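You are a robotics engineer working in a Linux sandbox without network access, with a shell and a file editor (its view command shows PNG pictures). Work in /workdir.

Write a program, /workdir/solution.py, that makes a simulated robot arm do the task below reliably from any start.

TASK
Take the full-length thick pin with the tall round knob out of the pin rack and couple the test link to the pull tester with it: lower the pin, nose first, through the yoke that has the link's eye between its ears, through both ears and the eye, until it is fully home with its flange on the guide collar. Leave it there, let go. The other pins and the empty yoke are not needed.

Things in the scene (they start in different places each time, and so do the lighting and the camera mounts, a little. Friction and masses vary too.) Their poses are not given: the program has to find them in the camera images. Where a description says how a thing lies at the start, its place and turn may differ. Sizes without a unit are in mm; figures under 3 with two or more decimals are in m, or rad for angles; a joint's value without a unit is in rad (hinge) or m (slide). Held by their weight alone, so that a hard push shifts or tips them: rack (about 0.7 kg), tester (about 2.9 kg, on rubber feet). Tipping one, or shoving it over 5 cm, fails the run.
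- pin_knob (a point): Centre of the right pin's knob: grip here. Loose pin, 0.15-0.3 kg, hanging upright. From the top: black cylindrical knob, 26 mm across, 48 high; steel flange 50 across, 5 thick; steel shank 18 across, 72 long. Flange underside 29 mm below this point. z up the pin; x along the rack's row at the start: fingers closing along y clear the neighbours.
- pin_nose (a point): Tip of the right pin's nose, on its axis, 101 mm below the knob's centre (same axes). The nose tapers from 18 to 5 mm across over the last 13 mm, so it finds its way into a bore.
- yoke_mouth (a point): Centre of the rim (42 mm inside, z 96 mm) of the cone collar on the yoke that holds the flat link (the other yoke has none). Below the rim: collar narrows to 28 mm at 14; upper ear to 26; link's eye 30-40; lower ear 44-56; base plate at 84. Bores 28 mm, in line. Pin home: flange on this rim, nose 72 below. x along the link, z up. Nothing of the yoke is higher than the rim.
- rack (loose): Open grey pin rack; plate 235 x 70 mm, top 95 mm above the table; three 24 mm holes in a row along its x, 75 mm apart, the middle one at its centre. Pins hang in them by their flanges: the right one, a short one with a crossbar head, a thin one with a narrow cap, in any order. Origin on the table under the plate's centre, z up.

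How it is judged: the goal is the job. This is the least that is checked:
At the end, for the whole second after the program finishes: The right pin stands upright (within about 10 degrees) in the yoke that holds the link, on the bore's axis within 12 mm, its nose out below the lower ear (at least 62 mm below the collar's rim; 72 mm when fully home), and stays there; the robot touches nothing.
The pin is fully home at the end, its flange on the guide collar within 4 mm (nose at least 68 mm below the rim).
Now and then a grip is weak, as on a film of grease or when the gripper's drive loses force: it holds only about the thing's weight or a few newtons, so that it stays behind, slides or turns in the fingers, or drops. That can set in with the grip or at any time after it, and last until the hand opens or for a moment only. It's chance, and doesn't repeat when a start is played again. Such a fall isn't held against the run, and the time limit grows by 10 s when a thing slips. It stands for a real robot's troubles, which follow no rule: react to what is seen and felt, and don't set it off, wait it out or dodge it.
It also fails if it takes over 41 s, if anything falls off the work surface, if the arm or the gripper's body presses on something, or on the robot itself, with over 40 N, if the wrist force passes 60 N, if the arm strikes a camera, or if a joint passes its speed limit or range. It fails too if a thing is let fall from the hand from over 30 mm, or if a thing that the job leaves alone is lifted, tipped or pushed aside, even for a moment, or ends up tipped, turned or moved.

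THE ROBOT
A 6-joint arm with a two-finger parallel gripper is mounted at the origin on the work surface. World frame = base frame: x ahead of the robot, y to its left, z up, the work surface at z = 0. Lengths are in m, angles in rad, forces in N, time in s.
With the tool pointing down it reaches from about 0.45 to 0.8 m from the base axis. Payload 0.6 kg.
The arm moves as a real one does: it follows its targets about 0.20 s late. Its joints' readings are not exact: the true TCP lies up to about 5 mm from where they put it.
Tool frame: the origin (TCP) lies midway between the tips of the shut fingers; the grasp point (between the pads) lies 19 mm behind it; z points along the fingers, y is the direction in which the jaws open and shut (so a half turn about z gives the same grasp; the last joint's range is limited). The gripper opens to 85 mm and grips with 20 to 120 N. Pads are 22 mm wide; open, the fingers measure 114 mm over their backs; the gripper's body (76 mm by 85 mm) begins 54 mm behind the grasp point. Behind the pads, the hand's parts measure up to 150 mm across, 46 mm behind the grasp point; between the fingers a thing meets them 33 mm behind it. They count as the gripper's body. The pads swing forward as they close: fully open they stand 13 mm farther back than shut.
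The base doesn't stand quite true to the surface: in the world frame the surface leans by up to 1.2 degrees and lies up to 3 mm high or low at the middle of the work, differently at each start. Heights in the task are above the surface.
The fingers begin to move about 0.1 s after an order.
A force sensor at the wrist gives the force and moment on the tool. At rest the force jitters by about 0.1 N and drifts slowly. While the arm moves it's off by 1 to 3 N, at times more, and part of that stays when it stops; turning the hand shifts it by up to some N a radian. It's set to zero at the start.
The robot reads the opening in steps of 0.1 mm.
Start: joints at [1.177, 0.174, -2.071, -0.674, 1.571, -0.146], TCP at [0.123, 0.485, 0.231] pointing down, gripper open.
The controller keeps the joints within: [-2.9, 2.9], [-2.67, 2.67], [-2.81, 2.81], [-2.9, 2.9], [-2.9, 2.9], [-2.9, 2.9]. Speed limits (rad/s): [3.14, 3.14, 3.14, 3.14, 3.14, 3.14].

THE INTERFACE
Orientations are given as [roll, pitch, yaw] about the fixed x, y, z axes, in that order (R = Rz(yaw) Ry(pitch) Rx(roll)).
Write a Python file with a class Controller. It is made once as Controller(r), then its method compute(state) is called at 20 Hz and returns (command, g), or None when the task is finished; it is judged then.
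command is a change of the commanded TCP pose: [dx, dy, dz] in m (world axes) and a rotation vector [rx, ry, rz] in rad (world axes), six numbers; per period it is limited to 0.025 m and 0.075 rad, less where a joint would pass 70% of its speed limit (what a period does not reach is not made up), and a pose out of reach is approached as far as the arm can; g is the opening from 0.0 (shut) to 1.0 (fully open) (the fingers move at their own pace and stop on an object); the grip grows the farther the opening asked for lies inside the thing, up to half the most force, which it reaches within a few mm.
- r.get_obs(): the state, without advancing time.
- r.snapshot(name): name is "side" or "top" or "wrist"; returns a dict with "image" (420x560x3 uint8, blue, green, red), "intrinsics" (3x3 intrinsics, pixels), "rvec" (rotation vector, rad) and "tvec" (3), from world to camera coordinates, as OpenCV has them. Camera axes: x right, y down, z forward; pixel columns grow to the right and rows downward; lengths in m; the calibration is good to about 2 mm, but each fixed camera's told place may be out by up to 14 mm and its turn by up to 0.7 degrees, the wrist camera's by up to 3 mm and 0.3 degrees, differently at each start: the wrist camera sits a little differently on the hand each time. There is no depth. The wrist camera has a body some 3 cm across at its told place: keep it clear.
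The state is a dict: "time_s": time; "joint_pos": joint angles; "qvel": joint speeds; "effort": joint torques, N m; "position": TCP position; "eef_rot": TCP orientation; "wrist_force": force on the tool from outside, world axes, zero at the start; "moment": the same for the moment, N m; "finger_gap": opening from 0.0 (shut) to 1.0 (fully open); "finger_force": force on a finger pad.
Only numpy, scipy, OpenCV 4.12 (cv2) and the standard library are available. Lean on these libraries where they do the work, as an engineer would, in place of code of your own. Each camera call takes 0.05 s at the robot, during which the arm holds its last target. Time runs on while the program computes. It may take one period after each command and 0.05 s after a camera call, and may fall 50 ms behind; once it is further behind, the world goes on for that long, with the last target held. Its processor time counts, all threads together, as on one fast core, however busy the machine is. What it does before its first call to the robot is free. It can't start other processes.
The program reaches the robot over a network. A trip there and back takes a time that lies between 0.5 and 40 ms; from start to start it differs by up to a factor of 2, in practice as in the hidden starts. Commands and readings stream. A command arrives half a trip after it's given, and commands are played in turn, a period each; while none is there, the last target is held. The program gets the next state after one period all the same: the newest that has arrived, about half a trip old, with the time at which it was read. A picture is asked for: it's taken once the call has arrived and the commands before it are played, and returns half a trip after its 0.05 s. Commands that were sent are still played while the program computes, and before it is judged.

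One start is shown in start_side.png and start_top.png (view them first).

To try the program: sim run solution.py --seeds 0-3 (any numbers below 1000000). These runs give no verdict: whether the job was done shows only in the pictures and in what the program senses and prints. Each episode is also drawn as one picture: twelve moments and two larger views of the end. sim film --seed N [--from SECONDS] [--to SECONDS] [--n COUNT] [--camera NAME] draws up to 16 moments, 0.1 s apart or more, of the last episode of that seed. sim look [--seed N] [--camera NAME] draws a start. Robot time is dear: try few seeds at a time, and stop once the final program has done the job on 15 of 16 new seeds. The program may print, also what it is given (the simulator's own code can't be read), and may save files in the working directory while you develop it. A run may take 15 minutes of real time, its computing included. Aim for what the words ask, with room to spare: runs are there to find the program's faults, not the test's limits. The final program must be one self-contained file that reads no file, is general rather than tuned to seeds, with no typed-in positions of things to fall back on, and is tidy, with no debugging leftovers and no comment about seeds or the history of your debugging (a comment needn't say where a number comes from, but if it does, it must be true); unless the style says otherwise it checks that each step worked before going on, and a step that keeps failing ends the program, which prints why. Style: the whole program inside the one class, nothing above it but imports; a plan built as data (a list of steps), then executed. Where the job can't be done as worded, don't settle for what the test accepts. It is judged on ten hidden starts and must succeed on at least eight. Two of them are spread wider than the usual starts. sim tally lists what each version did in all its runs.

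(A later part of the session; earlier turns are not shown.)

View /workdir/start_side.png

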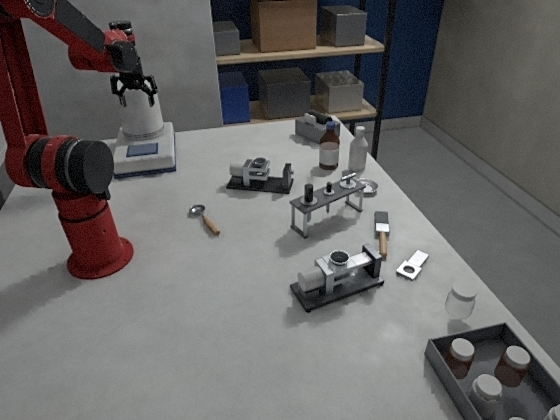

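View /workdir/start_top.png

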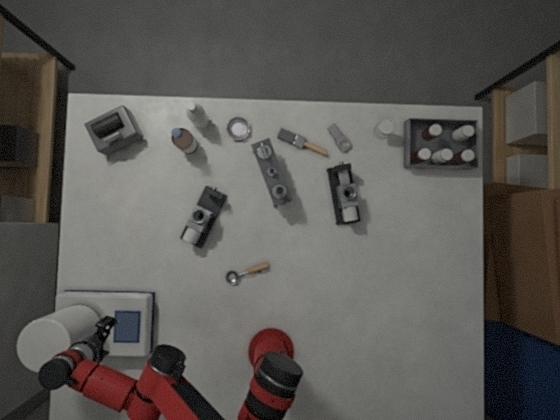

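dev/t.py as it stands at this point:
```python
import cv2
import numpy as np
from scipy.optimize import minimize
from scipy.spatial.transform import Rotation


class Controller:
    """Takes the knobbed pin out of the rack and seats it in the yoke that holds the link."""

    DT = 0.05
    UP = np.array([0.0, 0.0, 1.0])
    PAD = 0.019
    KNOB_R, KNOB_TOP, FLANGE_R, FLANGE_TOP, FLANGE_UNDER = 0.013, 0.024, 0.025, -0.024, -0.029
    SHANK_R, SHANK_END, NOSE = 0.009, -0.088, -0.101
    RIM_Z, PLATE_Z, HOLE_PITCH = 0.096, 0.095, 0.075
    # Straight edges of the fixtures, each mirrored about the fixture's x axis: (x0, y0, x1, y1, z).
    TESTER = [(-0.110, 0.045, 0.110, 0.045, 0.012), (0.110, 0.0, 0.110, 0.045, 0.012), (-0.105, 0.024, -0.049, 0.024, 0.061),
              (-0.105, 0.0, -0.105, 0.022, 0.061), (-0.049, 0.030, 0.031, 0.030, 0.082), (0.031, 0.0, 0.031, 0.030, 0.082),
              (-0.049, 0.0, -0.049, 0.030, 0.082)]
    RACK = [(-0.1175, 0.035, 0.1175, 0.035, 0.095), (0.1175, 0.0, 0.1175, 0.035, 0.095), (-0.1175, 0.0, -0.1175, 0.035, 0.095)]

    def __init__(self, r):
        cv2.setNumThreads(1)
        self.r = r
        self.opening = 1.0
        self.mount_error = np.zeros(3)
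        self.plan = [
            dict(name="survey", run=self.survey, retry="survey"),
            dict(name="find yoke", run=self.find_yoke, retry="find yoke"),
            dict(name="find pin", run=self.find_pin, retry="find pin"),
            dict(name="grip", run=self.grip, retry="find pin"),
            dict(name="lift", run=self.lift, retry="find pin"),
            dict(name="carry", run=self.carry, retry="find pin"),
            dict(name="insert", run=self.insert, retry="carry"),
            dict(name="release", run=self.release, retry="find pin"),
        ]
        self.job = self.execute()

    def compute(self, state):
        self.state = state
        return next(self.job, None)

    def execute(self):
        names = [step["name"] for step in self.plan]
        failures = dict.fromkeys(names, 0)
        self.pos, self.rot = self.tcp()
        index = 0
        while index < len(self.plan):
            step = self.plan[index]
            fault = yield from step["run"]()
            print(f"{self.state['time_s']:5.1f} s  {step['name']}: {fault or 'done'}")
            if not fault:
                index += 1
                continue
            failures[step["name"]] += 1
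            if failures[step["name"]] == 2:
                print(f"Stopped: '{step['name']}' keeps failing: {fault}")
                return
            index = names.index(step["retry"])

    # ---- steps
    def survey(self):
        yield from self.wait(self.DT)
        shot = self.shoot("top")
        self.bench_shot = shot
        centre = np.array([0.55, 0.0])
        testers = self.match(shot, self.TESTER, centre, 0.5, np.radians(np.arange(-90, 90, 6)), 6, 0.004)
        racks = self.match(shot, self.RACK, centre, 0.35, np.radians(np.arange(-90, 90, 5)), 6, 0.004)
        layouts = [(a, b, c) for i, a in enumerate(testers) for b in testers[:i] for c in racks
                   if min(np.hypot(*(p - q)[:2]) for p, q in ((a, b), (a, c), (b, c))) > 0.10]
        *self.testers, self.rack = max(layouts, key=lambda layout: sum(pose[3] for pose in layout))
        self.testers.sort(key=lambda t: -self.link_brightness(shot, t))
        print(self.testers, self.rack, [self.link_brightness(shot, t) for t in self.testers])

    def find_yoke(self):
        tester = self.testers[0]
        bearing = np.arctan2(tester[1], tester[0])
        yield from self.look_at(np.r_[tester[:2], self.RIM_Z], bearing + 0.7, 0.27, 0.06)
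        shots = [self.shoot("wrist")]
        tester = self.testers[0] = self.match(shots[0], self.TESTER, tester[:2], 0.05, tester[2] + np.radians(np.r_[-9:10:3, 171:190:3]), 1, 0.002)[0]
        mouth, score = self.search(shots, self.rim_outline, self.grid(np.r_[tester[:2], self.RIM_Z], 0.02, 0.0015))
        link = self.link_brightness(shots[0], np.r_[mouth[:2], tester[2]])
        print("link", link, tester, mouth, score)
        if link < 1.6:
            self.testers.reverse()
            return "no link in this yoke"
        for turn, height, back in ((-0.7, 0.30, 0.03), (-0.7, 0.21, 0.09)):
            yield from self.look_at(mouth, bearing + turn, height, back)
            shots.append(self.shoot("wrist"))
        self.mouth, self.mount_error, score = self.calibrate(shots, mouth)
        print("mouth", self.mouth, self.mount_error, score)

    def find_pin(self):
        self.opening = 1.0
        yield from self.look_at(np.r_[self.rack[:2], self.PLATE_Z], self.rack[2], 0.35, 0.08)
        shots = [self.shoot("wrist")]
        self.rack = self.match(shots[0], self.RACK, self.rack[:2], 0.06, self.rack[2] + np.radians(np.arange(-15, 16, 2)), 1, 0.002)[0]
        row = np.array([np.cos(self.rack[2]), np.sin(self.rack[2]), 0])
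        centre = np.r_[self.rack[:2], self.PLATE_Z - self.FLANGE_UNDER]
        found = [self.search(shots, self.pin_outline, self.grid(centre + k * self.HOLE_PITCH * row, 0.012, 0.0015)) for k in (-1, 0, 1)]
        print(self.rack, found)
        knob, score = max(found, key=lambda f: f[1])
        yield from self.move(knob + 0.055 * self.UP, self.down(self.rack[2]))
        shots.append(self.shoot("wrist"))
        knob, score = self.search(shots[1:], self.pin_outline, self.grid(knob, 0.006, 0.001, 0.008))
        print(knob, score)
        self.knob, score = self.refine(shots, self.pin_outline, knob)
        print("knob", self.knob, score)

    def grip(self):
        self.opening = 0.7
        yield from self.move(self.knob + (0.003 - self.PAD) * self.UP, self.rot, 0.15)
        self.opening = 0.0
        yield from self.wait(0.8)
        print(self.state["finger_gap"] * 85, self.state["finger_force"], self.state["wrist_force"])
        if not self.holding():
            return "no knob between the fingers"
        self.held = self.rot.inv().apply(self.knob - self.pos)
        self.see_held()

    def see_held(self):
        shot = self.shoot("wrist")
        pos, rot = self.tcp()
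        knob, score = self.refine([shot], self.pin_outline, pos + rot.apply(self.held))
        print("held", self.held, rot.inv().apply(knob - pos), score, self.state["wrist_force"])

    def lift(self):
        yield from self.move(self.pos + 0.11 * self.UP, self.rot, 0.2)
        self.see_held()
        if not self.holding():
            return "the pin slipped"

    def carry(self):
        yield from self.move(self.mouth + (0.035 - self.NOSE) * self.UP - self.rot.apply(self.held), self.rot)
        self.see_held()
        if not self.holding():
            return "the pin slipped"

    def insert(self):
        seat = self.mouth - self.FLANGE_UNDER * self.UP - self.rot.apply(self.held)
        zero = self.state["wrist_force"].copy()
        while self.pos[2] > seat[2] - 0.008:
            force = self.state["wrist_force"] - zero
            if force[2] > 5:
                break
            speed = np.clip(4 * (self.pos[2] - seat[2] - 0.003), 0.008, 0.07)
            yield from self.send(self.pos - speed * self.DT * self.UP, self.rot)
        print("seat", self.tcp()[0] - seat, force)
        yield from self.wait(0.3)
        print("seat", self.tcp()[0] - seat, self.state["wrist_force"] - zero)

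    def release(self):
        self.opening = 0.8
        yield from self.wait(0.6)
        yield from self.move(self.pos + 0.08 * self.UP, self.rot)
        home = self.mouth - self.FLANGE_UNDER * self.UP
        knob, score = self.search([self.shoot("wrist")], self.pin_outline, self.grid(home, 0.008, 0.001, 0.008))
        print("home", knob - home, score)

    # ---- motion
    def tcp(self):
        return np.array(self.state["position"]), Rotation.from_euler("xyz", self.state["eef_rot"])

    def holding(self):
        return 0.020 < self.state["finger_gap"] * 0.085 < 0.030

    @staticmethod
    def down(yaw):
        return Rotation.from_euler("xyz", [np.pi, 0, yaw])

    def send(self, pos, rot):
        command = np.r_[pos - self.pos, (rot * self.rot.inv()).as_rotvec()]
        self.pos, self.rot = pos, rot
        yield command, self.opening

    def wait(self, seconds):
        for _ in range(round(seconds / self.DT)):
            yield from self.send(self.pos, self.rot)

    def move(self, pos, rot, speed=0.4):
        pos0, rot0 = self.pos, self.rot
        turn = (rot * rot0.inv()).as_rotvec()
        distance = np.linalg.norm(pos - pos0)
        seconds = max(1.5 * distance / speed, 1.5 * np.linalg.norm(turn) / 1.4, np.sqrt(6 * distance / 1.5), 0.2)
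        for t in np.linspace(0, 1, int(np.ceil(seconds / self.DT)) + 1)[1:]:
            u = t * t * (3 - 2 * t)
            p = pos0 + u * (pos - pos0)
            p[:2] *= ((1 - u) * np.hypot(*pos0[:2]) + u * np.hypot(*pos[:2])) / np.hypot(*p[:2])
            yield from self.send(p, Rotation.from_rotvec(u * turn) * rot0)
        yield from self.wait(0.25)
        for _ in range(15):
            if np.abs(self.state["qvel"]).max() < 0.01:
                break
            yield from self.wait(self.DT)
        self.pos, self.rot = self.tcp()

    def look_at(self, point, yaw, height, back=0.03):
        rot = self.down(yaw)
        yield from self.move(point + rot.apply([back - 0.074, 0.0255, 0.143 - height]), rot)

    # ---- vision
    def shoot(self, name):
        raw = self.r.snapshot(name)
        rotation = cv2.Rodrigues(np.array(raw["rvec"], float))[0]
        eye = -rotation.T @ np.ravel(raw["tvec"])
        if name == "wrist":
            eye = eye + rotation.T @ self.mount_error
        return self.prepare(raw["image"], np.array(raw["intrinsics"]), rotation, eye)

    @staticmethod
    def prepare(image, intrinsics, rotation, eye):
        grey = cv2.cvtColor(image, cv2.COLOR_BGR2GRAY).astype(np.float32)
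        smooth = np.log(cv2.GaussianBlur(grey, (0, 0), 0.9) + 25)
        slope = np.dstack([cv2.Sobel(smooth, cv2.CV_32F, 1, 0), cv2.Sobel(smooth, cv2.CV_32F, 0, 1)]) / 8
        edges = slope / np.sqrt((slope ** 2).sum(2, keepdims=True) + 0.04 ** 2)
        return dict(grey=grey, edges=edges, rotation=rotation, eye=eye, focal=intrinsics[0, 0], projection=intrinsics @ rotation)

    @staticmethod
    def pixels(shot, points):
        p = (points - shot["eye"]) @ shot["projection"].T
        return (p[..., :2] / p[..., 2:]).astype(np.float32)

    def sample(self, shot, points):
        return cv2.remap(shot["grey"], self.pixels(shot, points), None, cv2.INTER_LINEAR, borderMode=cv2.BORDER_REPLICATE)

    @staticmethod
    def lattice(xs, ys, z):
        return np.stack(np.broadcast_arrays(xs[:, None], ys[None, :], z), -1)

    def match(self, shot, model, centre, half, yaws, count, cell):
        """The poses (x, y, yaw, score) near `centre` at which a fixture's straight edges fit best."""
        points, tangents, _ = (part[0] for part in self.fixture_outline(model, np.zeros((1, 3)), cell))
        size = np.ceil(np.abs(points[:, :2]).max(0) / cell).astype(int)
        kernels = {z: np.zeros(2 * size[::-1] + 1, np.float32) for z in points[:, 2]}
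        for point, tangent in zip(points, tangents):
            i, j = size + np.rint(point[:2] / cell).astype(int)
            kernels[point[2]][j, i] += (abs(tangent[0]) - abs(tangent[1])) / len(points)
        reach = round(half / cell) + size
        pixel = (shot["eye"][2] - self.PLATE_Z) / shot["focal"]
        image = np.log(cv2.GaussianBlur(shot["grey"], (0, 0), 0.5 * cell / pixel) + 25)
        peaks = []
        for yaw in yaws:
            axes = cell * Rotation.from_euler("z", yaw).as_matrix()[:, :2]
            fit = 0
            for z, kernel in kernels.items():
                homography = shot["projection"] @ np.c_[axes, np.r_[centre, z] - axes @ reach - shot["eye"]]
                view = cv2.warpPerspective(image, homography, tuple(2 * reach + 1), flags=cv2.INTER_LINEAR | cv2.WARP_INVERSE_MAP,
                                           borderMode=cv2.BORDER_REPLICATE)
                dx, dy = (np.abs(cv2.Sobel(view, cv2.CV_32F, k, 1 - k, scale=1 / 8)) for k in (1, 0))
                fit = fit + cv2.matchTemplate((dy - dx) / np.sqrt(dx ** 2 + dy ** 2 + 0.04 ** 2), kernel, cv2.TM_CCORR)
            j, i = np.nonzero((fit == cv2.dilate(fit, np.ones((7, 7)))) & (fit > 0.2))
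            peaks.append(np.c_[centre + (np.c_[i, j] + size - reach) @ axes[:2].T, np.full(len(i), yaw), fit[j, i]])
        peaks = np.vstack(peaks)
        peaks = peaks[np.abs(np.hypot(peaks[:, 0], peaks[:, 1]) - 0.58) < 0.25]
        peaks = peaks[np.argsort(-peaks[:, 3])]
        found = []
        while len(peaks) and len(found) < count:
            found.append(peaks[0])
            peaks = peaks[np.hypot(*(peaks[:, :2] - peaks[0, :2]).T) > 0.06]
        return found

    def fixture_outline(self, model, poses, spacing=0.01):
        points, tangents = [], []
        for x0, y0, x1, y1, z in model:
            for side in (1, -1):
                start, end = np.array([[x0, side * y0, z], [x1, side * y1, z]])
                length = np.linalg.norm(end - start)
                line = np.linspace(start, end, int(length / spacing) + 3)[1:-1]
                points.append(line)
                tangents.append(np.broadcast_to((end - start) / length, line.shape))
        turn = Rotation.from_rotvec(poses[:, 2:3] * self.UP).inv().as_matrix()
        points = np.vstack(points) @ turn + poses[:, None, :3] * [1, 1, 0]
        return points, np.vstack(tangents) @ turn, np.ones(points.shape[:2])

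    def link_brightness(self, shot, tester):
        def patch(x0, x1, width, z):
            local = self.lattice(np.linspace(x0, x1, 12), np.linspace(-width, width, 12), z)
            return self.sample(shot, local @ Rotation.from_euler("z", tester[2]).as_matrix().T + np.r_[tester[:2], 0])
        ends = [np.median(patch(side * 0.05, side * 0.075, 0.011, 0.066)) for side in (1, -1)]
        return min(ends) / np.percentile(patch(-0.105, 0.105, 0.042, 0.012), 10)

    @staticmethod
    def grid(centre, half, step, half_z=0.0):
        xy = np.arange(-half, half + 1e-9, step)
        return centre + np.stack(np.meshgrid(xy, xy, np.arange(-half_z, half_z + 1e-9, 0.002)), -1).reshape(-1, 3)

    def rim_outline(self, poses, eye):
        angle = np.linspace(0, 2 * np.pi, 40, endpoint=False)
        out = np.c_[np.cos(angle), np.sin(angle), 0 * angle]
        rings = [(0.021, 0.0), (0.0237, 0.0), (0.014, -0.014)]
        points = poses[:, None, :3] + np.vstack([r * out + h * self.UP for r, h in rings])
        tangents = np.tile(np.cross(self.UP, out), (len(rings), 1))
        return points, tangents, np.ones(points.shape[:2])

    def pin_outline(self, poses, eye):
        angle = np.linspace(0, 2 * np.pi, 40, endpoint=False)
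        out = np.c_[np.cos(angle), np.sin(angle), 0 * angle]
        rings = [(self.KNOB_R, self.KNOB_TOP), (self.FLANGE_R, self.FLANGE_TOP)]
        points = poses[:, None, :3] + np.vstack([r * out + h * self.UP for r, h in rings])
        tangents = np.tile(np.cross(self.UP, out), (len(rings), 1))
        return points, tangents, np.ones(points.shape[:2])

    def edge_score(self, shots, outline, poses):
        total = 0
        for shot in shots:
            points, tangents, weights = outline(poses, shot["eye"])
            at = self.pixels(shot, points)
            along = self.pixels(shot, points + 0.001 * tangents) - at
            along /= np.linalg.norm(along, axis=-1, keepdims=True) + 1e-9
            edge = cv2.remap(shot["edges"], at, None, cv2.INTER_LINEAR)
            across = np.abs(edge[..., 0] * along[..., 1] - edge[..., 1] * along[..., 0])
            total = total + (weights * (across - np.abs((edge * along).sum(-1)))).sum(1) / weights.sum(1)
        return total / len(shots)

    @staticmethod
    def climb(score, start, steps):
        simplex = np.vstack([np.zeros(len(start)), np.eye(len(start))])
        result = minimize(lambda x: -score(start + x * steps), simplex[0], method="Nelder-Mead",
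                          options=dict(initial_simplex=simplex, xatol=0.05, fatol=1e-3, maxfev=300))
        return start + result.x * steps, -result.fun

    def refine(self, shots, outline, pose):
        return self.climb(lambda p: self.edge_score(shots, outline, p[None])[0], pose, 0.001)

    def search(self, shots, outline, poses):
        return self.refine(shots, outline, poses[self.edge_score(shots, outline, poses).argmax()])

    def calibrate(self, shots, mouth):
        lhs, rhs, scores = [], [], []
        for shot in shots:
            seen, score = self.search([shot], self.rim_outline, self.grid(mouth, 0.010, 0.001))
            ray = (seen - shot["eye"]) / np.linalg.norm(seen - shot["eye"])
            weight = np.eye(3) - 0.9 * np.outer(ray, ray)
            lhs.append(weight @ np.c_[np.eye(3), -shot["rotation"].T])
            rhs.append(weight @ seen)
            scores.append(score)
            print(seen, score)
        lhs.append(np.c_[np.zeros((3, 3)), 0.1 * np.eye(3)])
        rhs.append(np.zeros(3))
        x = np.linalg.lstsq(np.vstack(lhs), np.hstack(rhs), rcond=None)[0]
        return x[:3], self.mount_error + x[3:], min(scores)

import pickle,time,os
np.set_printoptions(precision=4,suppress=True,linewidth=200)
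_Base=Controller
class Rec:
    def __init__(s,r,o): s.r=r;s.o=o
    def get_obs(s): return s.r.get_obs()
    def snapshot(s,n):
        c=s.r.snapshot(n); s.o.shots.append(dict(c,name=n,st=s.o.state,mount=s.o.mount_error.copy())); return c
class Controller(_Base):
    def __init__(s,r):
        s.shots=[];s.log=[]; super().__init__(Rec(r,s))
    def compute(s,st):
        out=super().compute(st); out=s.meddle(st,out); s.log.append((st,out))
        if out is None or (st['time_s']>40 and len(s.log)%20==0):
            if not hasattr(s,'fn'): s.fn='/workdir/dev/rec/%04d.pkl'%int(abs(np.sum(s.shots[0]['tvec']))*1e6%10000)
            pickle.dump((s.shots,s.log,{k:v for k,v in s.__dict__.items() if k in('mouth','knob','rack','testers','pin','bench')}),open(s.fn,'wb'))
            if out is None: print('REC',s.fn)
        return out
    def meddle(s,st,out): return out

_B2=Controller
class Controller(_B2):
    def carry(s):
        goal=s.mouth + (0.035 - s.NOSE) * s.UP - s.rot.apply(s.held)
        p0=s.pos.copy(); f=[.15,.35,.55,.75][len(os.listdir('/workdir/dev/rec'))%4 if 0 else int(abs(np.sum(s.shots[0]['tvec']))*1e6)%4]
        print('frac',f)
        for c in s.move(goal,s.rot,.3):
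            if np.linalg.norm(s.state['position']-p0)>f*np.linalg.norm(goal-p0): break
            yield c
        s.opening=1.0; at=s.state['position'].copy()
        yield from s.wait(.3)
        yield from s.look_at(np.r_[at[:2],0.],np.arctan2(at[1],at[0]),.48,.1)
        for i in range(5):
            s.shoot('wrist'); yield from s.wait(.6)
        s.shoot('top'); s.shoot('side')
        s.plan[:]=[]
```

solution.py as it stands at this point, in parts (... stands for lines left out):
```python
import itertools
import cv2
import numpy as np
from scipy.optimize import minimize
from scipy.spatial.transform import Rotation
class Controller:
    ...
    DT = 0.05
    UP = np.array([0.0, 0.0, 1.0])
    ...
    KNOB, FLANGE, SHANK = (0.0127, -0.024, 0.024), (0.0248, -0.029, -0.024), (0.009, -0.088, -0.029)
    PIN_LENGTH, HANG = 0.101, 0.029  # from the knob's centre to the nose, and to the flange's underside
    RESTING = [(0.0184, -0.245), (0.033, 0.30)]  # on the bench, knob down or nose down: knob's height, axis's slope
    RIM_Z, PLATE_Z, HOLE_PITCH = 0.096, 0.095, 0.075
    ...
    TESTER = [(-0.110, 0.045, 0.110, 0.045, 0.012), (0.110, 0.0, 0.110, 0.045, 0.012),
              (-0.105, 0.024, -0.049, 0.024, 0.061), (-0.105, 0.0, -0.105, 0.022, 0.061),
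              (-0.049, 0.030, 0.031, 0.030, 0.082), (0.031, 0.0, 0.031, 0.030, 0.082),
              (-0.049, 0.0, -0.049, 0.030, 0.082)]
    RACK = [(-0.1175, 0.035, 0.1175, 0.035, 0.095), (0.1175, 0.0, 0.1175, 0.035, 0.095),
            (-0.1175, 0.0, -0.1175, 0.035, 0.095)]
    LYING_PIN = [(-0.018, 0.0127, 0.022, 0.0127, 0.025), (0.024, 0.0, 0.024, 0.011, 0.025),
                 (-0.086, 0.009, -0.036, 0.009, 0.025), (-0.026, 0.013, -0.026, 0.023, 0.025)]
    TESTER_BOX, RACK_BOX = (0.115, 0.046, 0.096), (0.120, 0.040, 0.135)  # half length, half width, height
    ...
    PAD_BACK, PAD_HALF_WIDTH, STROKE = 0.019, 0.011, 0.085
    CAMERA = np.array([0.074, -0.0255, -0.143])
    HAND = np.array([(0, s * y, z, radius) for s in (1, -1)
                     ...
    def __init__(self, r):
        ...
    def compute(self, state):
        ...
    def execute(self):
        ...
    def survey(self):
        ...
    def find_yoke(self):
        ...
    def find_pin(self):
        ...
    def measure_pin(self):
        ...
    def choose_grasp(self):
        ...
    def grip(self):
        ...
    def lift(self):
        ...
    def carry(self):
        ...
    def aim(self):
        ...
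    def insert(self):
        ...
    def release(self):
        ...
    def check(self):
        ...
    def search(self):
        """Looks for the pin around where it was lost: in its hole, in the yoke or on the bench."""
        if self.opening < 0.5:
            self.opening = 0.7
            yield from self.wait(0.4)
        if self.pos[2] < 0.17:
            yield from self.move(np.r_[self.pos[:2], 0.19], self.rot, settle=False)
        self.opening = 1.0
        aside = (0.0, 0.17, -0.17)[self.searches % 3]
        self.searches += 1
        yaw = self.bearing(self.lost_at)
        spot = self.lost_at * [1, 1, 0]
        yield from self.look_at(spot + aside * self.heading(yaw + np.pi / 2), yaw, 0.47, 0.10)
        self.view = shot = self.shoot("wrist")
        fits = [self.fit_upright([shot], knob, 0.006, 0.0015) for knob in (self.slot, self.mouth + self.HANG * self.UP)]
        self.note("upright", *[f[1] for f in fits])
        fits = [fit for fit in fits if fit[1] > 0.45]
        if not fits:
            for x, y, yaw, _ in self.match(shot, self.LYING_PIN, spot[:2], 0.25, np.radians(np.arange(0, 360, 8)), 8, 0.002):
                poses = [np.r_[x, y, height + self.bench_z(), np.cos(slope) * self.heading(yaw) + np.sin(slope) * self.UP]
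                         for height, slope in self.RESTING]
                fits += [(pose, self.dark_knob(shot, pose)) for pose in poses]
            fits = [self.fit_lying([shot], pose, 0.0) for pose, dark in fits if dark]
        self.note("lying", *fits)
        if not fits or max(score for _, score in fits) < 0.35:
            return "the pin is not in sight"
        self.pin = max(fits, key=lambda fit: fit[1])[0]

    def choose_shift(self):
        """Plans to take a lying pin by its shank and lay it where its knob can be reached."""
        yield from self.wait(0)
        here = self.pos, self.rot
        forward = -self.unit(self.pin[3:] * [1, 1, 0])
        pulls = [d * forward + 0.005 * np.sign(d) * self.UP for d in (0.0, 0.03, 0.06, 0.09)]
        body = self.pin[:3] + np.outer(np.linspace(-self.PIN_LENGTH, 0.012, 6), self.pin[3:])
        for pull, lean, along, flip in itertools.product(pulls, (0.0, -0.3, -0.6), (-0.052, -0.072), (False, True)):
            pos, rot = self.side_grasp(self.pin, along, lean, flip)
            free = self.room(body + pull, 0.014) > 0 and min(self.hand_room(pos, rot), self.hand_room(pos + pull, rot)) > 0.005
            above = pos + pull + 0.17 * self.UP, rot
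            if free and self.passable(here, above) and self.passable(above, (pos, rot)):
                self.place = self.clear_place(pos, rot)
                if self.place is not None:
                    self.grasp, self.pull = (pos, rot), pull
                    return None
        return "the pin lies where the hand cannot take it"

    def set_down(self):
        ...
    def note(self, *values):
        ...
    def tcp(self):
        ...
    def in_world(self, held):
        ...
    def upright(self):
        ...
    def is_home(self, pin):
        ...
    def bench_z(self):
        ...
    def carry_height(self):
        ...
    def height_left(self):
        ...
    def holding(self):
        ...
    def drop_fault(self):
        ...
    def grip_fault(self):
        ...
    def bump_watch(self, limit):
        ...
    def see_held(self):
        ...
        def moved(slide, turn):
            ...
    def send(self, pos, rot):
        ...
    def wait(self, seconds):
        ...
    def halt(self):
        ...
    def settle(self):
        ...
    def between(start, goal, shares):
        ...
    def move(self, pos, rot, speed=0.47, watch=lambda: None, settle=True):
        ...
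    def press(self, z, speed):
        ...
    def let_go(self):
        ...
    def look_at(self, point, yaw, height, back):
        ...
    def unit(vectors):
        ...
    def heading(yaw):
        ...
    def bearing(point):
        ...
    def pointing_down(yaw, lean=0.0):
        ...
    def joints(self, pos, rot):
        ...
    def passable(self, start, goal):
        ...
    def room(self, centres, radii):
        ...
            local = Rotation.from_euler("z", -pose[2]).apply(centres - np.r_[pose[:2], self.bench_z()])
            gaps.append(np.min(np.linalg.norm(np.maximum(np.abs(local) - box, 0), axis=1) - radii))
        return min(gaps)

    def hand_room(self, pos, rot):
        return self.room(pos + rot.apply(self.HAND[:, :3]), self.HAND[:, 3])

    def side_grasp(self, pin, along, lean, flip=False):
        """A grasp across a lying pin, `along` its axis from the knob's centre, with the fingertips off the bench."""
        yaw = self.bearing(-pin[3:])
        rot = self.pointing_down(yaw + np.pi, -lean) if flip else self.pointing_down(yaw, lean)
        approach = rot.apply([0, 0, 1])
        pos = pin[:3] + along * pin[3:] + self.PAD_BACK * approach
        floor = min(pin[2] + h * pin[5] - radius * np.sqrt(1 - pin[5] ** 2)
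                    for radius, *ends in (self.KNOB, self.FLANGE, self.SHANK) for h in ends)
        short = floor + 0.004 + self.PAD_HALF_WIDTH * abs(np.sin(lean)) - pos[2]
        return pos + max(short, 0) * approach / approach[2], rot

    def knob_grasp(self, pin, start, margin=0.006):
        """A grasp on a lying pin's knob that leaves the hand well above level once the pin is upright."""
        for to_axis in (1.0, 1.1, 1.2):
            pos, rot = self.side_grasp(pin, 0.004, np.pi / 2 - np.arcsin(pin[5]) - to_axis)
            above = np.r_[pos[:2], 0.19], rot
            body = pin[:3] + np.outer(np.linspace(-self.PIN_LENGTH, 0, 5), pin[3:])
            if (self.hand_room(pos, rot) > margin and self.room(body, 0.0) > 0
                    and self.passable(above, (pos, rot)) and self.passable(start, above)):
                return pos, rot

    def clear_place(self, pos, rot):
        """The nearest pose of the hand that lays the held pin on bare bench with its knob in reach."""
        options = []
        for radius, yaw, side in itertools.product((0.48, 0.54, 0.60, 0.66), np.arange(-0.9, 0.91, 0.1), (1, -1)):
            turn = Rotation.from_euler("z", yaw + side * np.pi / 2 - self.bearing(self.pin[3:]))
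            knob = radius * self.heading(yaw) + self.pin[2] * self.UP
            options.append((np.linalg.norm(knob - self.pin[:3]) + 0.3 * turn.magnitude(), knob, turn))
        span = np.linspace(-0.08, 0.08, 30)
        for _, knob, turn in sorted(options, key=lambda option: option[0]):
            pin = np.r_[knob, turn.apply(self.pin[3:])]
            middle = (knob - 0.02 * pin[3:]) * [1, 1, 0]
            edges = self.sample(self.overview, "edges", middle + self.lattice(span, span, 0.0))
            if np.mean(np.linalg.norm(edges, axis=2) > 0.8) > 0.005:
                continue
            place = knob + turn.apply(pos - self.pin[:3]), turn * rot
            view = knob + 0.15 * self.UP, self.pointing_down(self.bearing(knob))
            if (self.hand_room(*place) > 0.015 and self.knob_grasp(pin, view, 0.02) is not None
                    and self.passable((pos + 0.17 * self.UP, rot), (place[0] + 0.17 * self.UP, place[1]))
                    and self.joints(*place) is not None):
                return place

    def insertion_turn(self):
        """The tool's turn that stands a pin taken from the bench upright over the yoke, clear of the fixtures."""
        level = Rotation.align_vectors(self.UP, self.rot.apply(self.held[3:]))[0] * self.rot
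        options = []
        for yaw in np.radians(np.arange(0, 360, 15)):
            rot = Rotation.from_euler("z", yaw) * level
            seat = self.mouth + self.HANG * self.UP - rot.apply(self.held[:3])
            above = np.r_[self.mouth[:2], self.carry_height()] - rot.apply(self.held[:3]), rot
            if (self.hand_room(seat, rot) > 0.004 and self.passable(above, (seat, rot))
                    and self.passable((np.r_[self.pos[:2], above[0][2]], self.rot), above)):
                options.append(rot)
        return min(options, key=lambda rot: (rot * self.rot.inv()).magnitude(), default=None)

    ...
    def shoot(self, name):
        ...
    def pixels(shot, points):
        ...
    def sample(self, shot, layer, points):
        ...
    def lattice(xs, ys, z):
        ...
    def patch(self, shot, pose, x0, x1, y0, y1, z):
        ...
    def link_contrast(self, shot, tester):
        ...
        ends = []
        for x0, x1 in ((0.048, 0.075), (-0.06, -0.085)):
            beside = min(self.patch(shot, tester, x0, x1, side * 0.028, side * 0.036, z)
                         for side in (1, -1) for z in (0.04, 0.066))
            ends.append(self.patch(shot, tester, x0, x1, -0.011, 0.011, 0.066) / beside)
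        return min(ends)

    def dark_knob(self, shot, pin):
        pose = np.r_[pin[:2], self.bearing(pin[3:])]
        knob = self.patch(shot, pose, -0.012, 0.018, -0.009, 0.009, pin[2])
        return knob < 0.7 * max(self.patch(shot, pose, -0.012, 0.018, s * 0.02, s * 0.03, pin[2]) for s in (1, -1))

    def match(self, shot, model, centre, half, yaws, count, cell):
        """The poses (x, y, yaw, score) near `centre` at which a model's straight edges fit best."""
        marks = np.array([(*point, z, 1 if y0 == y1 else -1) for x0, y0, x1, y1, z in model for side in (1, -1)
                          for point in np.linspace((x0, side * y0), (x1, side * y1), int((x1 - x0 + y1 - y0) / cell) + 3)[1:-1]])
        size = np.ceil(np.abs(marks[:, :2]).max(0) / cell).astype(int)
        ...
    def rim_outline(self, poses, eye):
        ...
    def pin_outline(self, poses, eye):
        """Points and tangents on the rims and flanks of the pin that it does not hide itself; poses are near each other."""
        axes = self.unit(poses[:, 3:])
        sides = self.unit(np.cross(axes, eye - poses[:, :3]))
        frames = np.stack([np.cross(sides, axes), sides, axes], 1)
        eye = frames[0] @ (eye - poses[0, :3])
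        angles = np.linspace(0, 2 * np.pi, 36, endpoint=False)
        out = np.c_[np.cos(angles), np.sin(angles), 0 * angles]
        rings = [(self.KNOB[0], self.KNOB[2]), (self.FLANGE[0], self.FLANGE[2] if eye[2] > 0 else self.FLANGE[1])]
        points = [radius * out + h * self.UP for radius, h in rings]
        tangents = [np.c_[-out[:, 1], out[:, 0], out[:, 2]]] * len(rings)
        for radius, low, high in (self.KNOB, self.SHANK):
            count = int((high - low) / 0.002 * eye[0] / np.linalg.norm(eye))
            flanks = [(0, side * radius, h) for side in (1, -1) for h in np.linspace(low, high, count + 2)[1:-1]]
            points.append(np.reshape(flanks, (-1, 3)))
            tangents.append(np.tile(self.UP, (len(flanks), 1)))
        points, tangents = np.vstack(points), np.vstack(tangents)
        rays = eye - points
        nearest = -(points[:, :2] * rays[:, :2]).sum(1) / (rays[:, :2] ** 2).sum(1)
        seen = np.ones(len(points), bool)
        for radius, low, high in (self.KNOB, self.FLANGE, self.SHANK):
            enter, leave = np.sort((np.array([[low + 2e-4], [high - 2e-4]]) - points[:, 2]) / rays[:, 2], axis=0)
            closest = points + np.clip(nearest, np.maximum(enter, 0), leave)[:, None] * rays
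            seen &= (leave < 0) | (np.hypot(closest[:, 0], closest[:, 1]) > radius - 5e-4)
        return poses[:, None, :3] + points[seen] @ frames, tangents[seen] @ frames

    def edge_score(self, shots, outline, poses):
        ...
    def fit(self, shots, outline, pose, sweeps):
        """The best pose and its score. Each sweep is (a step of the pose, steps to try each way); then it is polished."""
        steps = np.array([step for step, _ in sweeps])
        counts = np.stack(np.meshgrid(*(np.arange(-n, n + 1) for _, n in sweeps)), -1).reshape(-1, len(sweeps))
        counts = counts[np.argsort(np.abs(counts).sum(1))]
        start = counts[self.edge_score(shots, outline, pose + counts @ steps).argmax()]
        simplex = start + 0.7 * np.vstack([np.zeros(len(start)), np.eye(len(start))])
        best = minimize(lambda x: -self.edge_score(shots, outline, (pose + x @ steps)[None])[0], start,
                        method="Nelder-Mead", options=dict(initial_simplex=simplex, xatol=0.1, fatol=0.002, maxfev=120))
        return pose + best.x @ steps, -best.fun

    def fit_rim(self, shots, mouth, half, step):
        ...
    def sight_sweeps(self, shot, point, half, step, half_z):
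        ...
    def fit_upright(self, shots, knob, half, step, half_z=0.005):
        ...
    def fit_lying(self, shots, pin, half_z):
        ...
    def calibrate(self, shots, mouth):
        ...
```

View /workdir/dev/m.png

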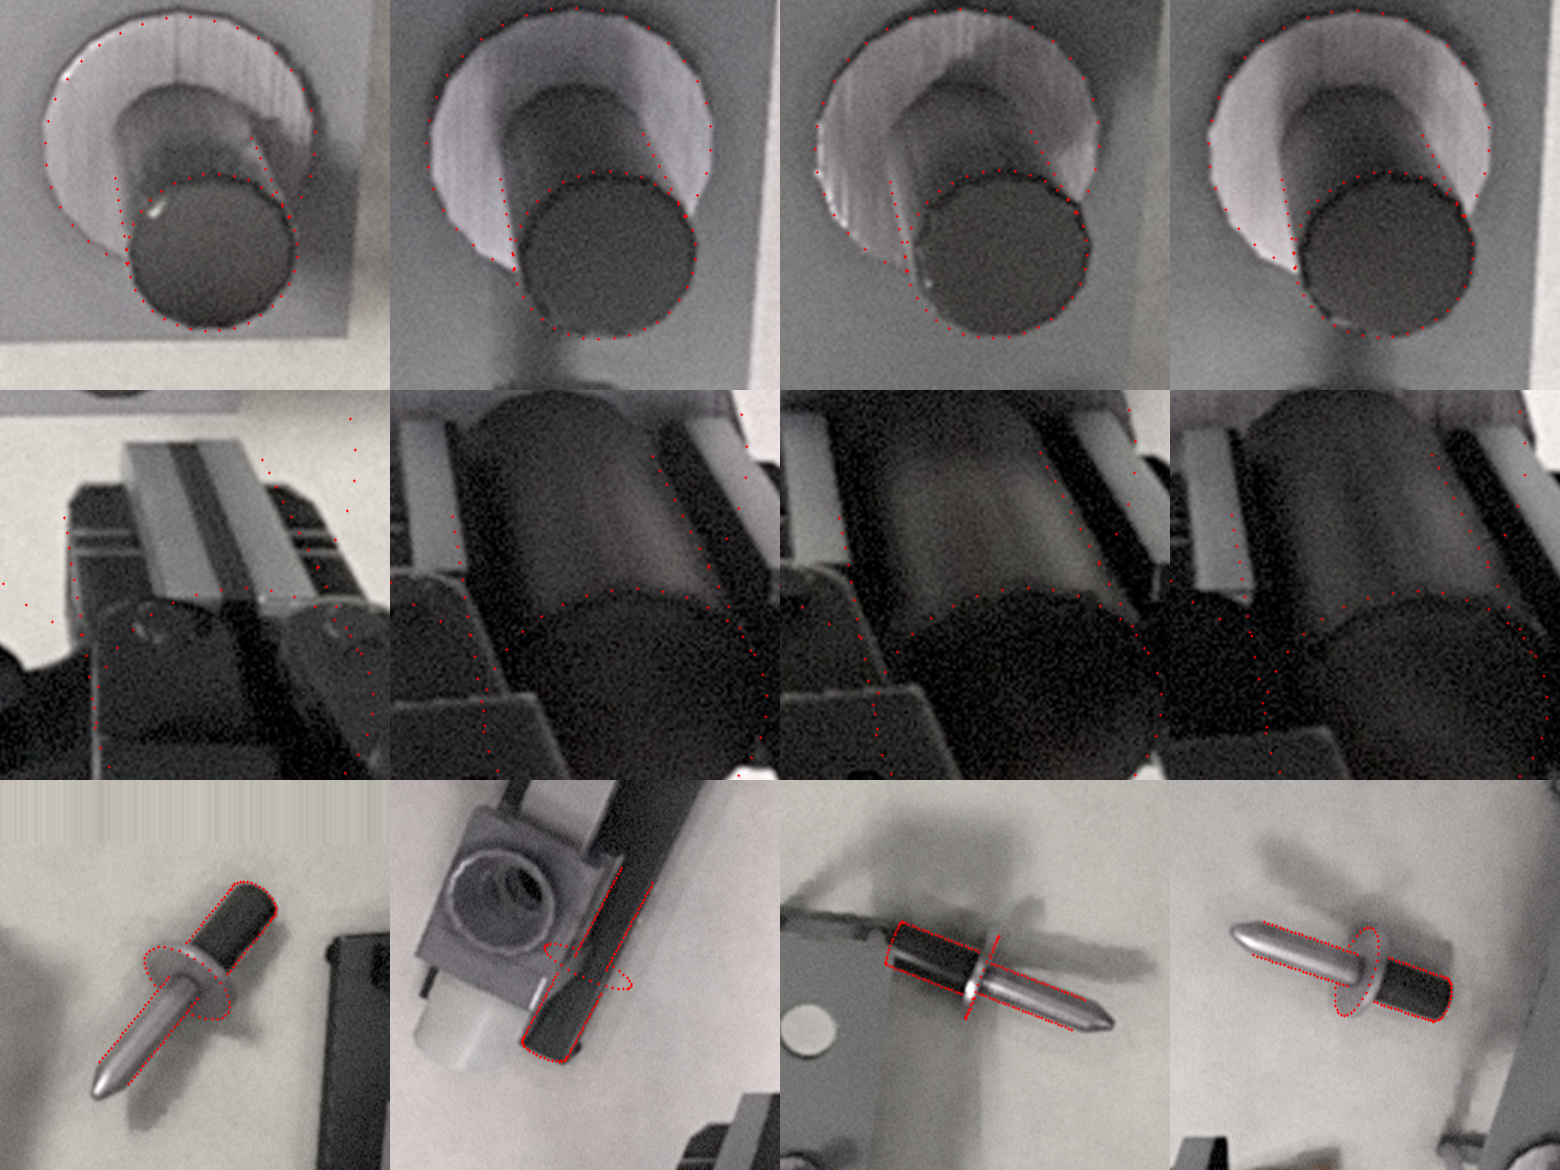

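```bash
cd /workdir; cat > dev/e.py <<'E'
class Ed:
    def __init__(s): s.s=open('/workdir/solution.py').read()
    def rep(s,a,b):
        assert s.s.count(a)==1,(s.s.count(a),a); s.s=s.s.replace(a,b)
    def span(s,a,b,new):
        i=s.s.index(a);j=s.s.index(b,i);s.s=s.s[:i]+new+s.s[j:]
    def save(s): open('/workdir/solution.py','w').write(s.s)
E
cd dev; cat > edit6.py <<'E'
from e import Ed
e=Ed()
e.span('''        fits = [self.fit_upright([shot], knob, 0.006''','    def choose_shift','''        fits = [self.fit_upright([shot], knob, 0.006, 0.0015) for knob in (self.slot, self.mouth + self.HANG * self.UP)]
        self.note("upright", *[f[1] for f in fits])
        fits = [(pin, score) for pin, score in fits if score > 0.4 and self.dark_knob(shot, pin)]
        if not fits:
            found = self.match(shot, self.LYING_PIN, spot[:2], 0.22, np.radians(np.arange(0, 360, 8)), 30, 0.002)
            poses = [np.r_[x, y, height + self.bench_z(), np.cos(slope) * self.heading(yaw) + np.sin(slope) * self.UP]
                     for x, y, yaw, _ in found for height, slope in self.RESTING]
            poses = [pin for pin in poses if self.dark_knob(shot, pin) and self.room(self.spine(pin), rack=False).min() > 0]
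            fits = [self.fit_lying([shot], pin, 0.0) for pin in poses[:6]]
        self.note("lying", *[f[1] for f in fits])
        if not fits or max(score for _, score in fits) < 0.42:
            return "the pin is not in sight"
        self.pin = max(fits, key=lambda fit: fit[1])[0]

''')
e.rep('''        body = self.pin[:3] + np.outer(np.linspace(-self.PIN_LENGTH, 0.012, 6), self.pin[3:])
''','')
e.rep('''            free = self.room(body + pull, 0.014) > 0 and min(self.hand_room(pos, rot), self.hand_room(pos + pull, rot)) > 0.005
''','''            free = (self.room(self.spine(self.pin) + pull).min() > 0.014
                    and min(self.hand_room(pos, rot), self.hand_room(pos + pull, rot)) > 0.005)
''')
e.span('    def room(','    def side_grasp','''    def spine(self, pin):
        return pin[:3] + np.outer(np.linspace(-self.PIN_LENGTH, 0.012, 6), pin[3:])

    def room(self, points, rack=True):
        """Each point's distance from the boxes around the fixtures."""
        gaps = []
        for pose, box in [(tester, self.TESTER_BOX) for tester in self.testers] + [(self.rack, self.RACK_BOX)] * rack:
            local = Rotation.from_euler("z", -pose[2]).apply(points - np.r_[pose[:2], self.bench_z()])
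            gaps.append(np.linalg.norm(np.maximum(np.abs(local) - box, 0), axis=1))
        return np.min(gaps, 0)

    def hand_room(self, pos, rot):
        return np.min(self.room(pos + rot.apply(self.HAND[:, :3])) - self.HAND[:, 3])

''')
e.rep('''            body = pin[:3] + np.outer(np.linspace(-self.PIN_LENGTH, 0, 5), pin[3:])
''','')
e.rep("self.room(body, 0.0) > 0","self.room(self.spine(pin)).min() > 0.005")
e.span('        for radius, yaw, side in itertools','    def insertion_turn','''        for radius, yaw, way in itertools.product((0.42, 0.48, 0.54, 0.60), np.arange(-0.9, 0.91, 0.1), (-1.6, -0.9, 0.9, 1.6)):
            turn = Rotation.from_euler("z", yaw + way - self.bearing(self.pin[3:]))
            knob = radius * self.heading(yaw) + self.pin[2] * self.UP
            options.append((np.linalg.norm(knob - self.pin[:3]) + 0.2 * turn.magnitude(), knob, turn))
        area = self.lattice(np.linspace(-0.13, 0.17, 50), np.linspace(-0.07, 0.07, 24), 0.0).reshape(-1, 3)
        for _, knob, turn in sorted(options, key=lambda option: option[0]):
            pin = np.r_[knob, turn.apply(self.pin[3:])]
            place = knob + turn.apply(pos - self.pin[:3]), turn * rot
            if self.room(self.spine(pin)).min() < 0.045 or self.hand_room(*place) < 0.015:
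                continue
            points = knob * [1, 1, 0] + Rotation.from_euler("z", self.bearing(pin[3:])).apply(area)
            edges = self.sample(self.overview, "edges", points[self.room(points) > 0.05][None])
            view = knob + 0.15 * self.UP, self.pointing_down(self.bearing(knob))
            if (np.mean(np.linalg.norm(edges, axis=2) > 0.8) < 0.005 and self.joints(*place) is not None
                    and self.knob_grasp(pin, view, 0.02) is not None
                    and self.passable((pos + 0.17 * self.UP, rot), (place[0] + 0.17 * self.UP, place[1]))):
                return place

''')
e.span('    def dark_knob','    def match','''    def dark_knob(self, shot, pin):
        knob = self.patch(shot, pin[:3] + 0.012 * pin[3:], -0.007, 0.007, -0.007, 0.007, pin[2] + 0.012 * pin[5])
        return knob < 0.6 * np.percentile(shot["grey"][::8, ::8], 70)

''')
e.rep('''        points, tangents = np.vstack(points), np.vstack(tangents)
        rays''','''        for side in (1, -1):
            shoulder, tip = np.array([[0, side * self.SHANK[0], self.SHANK[1]], [0, side * 0.0025, -self.PIN_LENGTH]])
            points.append(np.linspace(shoulder, tip, 9)[1:-1])
            tangents.append(np.tile(self.unit(tip - shoulder), (7, 1)))
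        points, tangents = np.vstack(points), np.vstack(tangents)
        rays''')
e.rep('''method="Nelder-Mead", options=''','''method="Nelder-Mead", bounds=[(n - 2, n + 2) for n in start],
                        options=''')
e.save()
E
python3 edit6.py; sed -i "s/range(8,80)/range(8,9)/" c.py; python3 c.py | sed 's/array//g;s/np.float64//g'
cat > drop2.py <<'E'

_B2=Controller
class Controller(_B2):
    dropped=False; t0=None
    def carry(s):
        s.p0=s.pos.copy(); s.inc=True
        f=yield from super().carry(); s.inc=False; return f
    def meddle(s,st,out):
        if out is None: return out
        if getattr(s,'inc',0) and s.t0 is None:
            f=FR[int(abs(np.sum(s.shots[0]['tvec']))*1e6)%len(FR)]
            if np.linalg.norm((s.pos-s.p0)[:2])>f*np.linalg.norm((s.mouth-s.p0)[:2]): s.t0=st['time_s']; print('forced drop',f)
        if s.t0 is not None and st['time_s']-s.t0<0.22: return out[0],0.33
        return out
FR=[.15,.25,.35,.45]
E
cd ..; cat solution.py dev/wrap.py dev/drop2.py > dev/t.py;  sim run dev/t.py --seeds 7-9
```

```text
IK 0.0008840534464316097
link 2.254674
link 2.147713
link 1.0060164
link 0.9968274
link 0.99586976
[[4.1]
 [1. ]
 [0.2]]
7456
link 3.5412138
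     rack [ 0.5782  0.0438 -0.1745  0.7506] 0.618 0.284 0.185
0.21603178977966309
     pin [0.5036 0.0573 0.1228 0.     0.     1.    ] 0.579
0.14070415496826172
     held [ 0.     0.    -0.016  0.     0.    -1.   ] 0.192 [ 0.     0.    -0.012  0.     0.    -1.   ] 0.284
     held [ 0.     0.    -0.016  0.     0.    -1.   ] 0.042 [ 0.     0.    -0.023  0.     0.    -1.   ] 0.083
     upright 0.114 0.005
     lying 0.658 0.448 0.327 0.306 0.024 0.028
None 0.8232929706573486
grasp no room at the knob shift None [0. 0. 0.] 0.0987234115600586 [ 0.341 -0.294  0.01 ]
9045
link 3.461314
     rack [ 0.5599 -0.0262 -0.0175  0.8726] 0.175 0.324 0.834
0.2182457447052002
     pin [ 0.6362 -0.0278  0.1249  0.      0.      1.    ] 0.724
0.09638166427612305
     held [ 0.     0.    -0.016  0.     0.    -1.   ] 0.228 [ 0.     0.    -0.017  0.     0.    -1.   ] 0.273
     held [ 0.     0.    -0.016  0.     0.    -1.   ] 0.244 [ 0.     0.    -0.018  0.     0.    -1.   ] 0.338
     upright 0.177 0.175
     lying 0.314 0.306 0.252 0.283 0.318 0.298
the pin is not in sight 0.7374534606933594
0648
link 3.0024688
     rack [ 0.5977 -0.0555 -0.2967  0.6639] 0.27 0.294 0.715
0.24436354637145996
     pin [ 0.6686 -0.0792  0.1229  0.      0.      1.    ] 0.633
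0.10394048690795898
     held [ 0.     0.    -0.016  0.     0.    -1.   ] 0.224 [ 0.     0.    -0.019  0.     0.    -1.   ] 0.339
     held [ 0.     0.    -0.016  0.     0.    -1.   ] 0.222 [ 0.     0.    -0.019  0.     0.    -1.   ] 0.338
     upright 0.266 0.118
     lying 0.575 0.423 0.343 0.28 0.238 0.263
None 0.7650980949401855
grasp no room at the knob shift None [-0.0148 -0.0261  0.005 ] 0.03384971618652344 [ 0.3455 -0.2468  0.001 ]
7581
link 3.031348
     rack [ 0.5143 -0.0342 -0.0524  0.8058] 0.202 0.773 0.402
0.21929502487182617
     pin [ 0.5146 -0.0347  0.1278  0.      0.      1.    ] 0.718
0.09682273864746094
     held [ 0.     0.    -0.016  0.     0.    -1.   ] 0.154 [ 0.     0.    -0.018  0.     0.    -1.   ] 0.232
     held [ 0.     0.    -0.016  0.     0.    -1.   ] 0.118 [ 0.     0.    -0.018  0.     0.    -1.   ] 0.218
     upright 0.145 0.015
     lying 0.666 0.471 0.365 0.27 0.231 0.269
None 0.8122925758361816
grasp no room at the knob shift None [0. 0. 0.] 0.03715682029724121 [0.5597 0.2259 0.0162]
seed 7: ran (23.6 s, 2.48 s of it while the program computed)
  peaks (forces smoothed over 0.04 s; joint_speed as a share of its limit): {'wrist_N': 4.13, 'joint_speed': 0.47}
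  printed:
      0.1 s  survey: done
           link 5.128 [ 0.3785 -0.1901 -0.2618  0.6183] [ 0.3776 -0.1891  0.0967] 0.731
           mouth [ 0.3784 -0.1908  0.0964] [ 0.0018 -0.0007 -0.0002] 0.697
      6.5 s  find yoke: done
           rack [ 0.6026 -0.0907 -0.4363  0.6233] 0.653 0.363 0.209
      8.1 s  find pin: done
           pin [ 0.5332 -0.0604  0.1231  0.      0.      1.    ] 0.595
      9.3 s  measure pin: done
      9.3 s  choose grasp: done
           grip [ 0.0001  0.     -0.0152  0.0005 -0.     -1.    ] 24.631 59.518 [-1.0914 -1.9415  2.1996]
     11.1 s  grip: done
           held [ 0.0001  0.     -0.0152  0.0005 -0.     -1.    ] 0.219 [ 0.0001  0.     -0.0162  0.0005  0.     -1.    ] 0.275
     12.4 s  lift: done
    forced drop 0.35
     13.4 s  carry: the pin slipped out
           upright 0.097 0.378
           lying 0.046 0.122 0.012 0.014 0.405 0.306
     14.8 s  search: the pin is not in sight
           upright 0.254 0.165
           lying 0.093 0.029 0.0 0.0 0.133 0.129
     16.3 s  search: the pin is not in sight
           upright 0.0 0.186
           lying 0.075 0.035 0.072 0.083 0.0 0.0
     18.3 s  search: the pin is not in sight
           upright 0.098 0.375
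           lying 0.038 0.061 0.421 0.356 0.0 0.0
     20.0 s  search: done
           pin [ 0.471  -0.1475  0.0136 -0.6695 -0.7121 -0.2115] 0.407
     21.8 s  measure pin: done
     21.8 s  choose grasp: no room at the knob
     21.8 s  choose shift: the pin lies where the hand cannot take it
    Giving up at 'choose shift': the pin lies where the hand cannot take it.
    REC /workdir/dev/rec/2990.pkl
seed 8: ran (17.75 s, 1.43 s of it while the program computed)
  peaks (forces smoothed over 0.04 s; joint_speed as a share of its limit): {'wrist_N': 5.12, 'joint_speed': 0.44}
  printed:
      0.1 s  survey: done
           link 4.805 [0.3883 0.4395 0.3142 0.5017] [0.3904 0.4391 0.0991] 0.682
           mouth [0.392  0.4403 0.1002] [ 0.0014 -0.001  -0.0003] 0.69
      5.3 s  find yoke: done
           rack [0.5493 0.028  0.1222 0.7511] 0.692 0.276 0.37
      7.1 s  find pin: done
           pin [0.4751 0.02   0.1238 0.     0.     1.    ] 0.718
      8.5 s  measure pin: done
      8.5 s  choose grasp: done
           grip [ 0.0002  0.     -0.0154 -0.0003  0.     -1.    ] 24.631 59.757 [-1.7531  4.1246  1.1145]
     10.3 s  grip: done
           held [ 0.0002  0.     -0.0154 -0.0003  0.     -1.    ] 0.343 [ 0.0002  0.     -0.0154 -0.0003  0.     -1.    ] 0.343
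     11.7 s  lift: done
    forced drop 0.25
     12.8 s  carry: the pin slipped out
           upright 0.218 0.193
           lying 0.63 0.491 0.418 0.37 0.31 0.356
     14.2 s  search: done
           pin [ 0.5008  0.3479  0.0192 -0.226  -0.9423 -0.247 ] 0.555
     15.9 s  measure pin: done
     15.9 s  choose grasp: no room at the knob
     15.9 s  choose shift: the pin lies where the hand cannot take it
    Giving up at 'choose shift': the pin lies where the hand cannot take it.
    REC /workdir/dev/rec/1181.pkl
seed 9: ran (21.35 s, 0.88 s of it while the program computed)
  peaks (forces smoothed over 0.04 s; joint_speed as a share of its limit): {'wrist_N': 4.49, 'joint_speed': 0.43}
  printed:
      0.1 s  survey: done
           link 2.825 [ 0.4591 -0.1552  0.2618  0.653 ] [ 0.459  -0.1547  0.0968] 0.624
           mouth [ 0.4592 -0.1535  0.0988] [-0.0005 -0.      0.    ] 0.605
      6.7 s  find yoke: done
           rack [ 0.6279 -0.0733 -0.8901  0.7333] 0.729 0.288 0.341
      8.1 s  find pin: done
           pin [ 0.5803 -0.0122  0.123   0.      0.      1.    ] 0.685
      9.3 s  measure pin: done
      9.3 s  choose grasp: done
           grip [ 0.0003  0.     -0.0153  0.0002  0.     -1.    ] 24.631 59.111 [-3.6868 -0.5775  1.3198]
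     11.0 s  grip: done
           held [ 0.0003  0.     -0.0153  0.0002  0.     -1.    ] 0.283 [ 0.0003  0.     -0.0153  0.0002  0.     -1.    ] 0.283
     12.4 s  lift: done
    forced drop 0.45
     13.6 s  carry: the pin slipped out
           upright 0.105 0.145
           lying 0.041 0.048 0.0 0.0 0.0 0.0
     15.3 s  search: the pin is not in sight
           upright 0.229 0.174
           lying 0.06 0.03 0.1 0.04 0.0 0.0
     16.7 s  search: the pin is not in sight
           upright 0.0 0.085
           lying 0.01 0.043 0.095 0.042 0.0 0.0
     18.5 s  search: the pin is not in sight
           upright 0.118 0.107
           lying 0.02 0.038 0.212 0.286 0.177 0.326
     19.8 s  search: the pin is not in sight
    Giving up at 'search': the pin is not in sight.
    REC /workdir/dev/rec/7299.pkl
seed 7 drawn, picture: /workdir/pics/film_12_7.png
seed 8 drawn, picture: /workdir/pics/film_12_8.png
seed 9 drawn, picture: /workdir/pics/film_12_9.png
3 run
```

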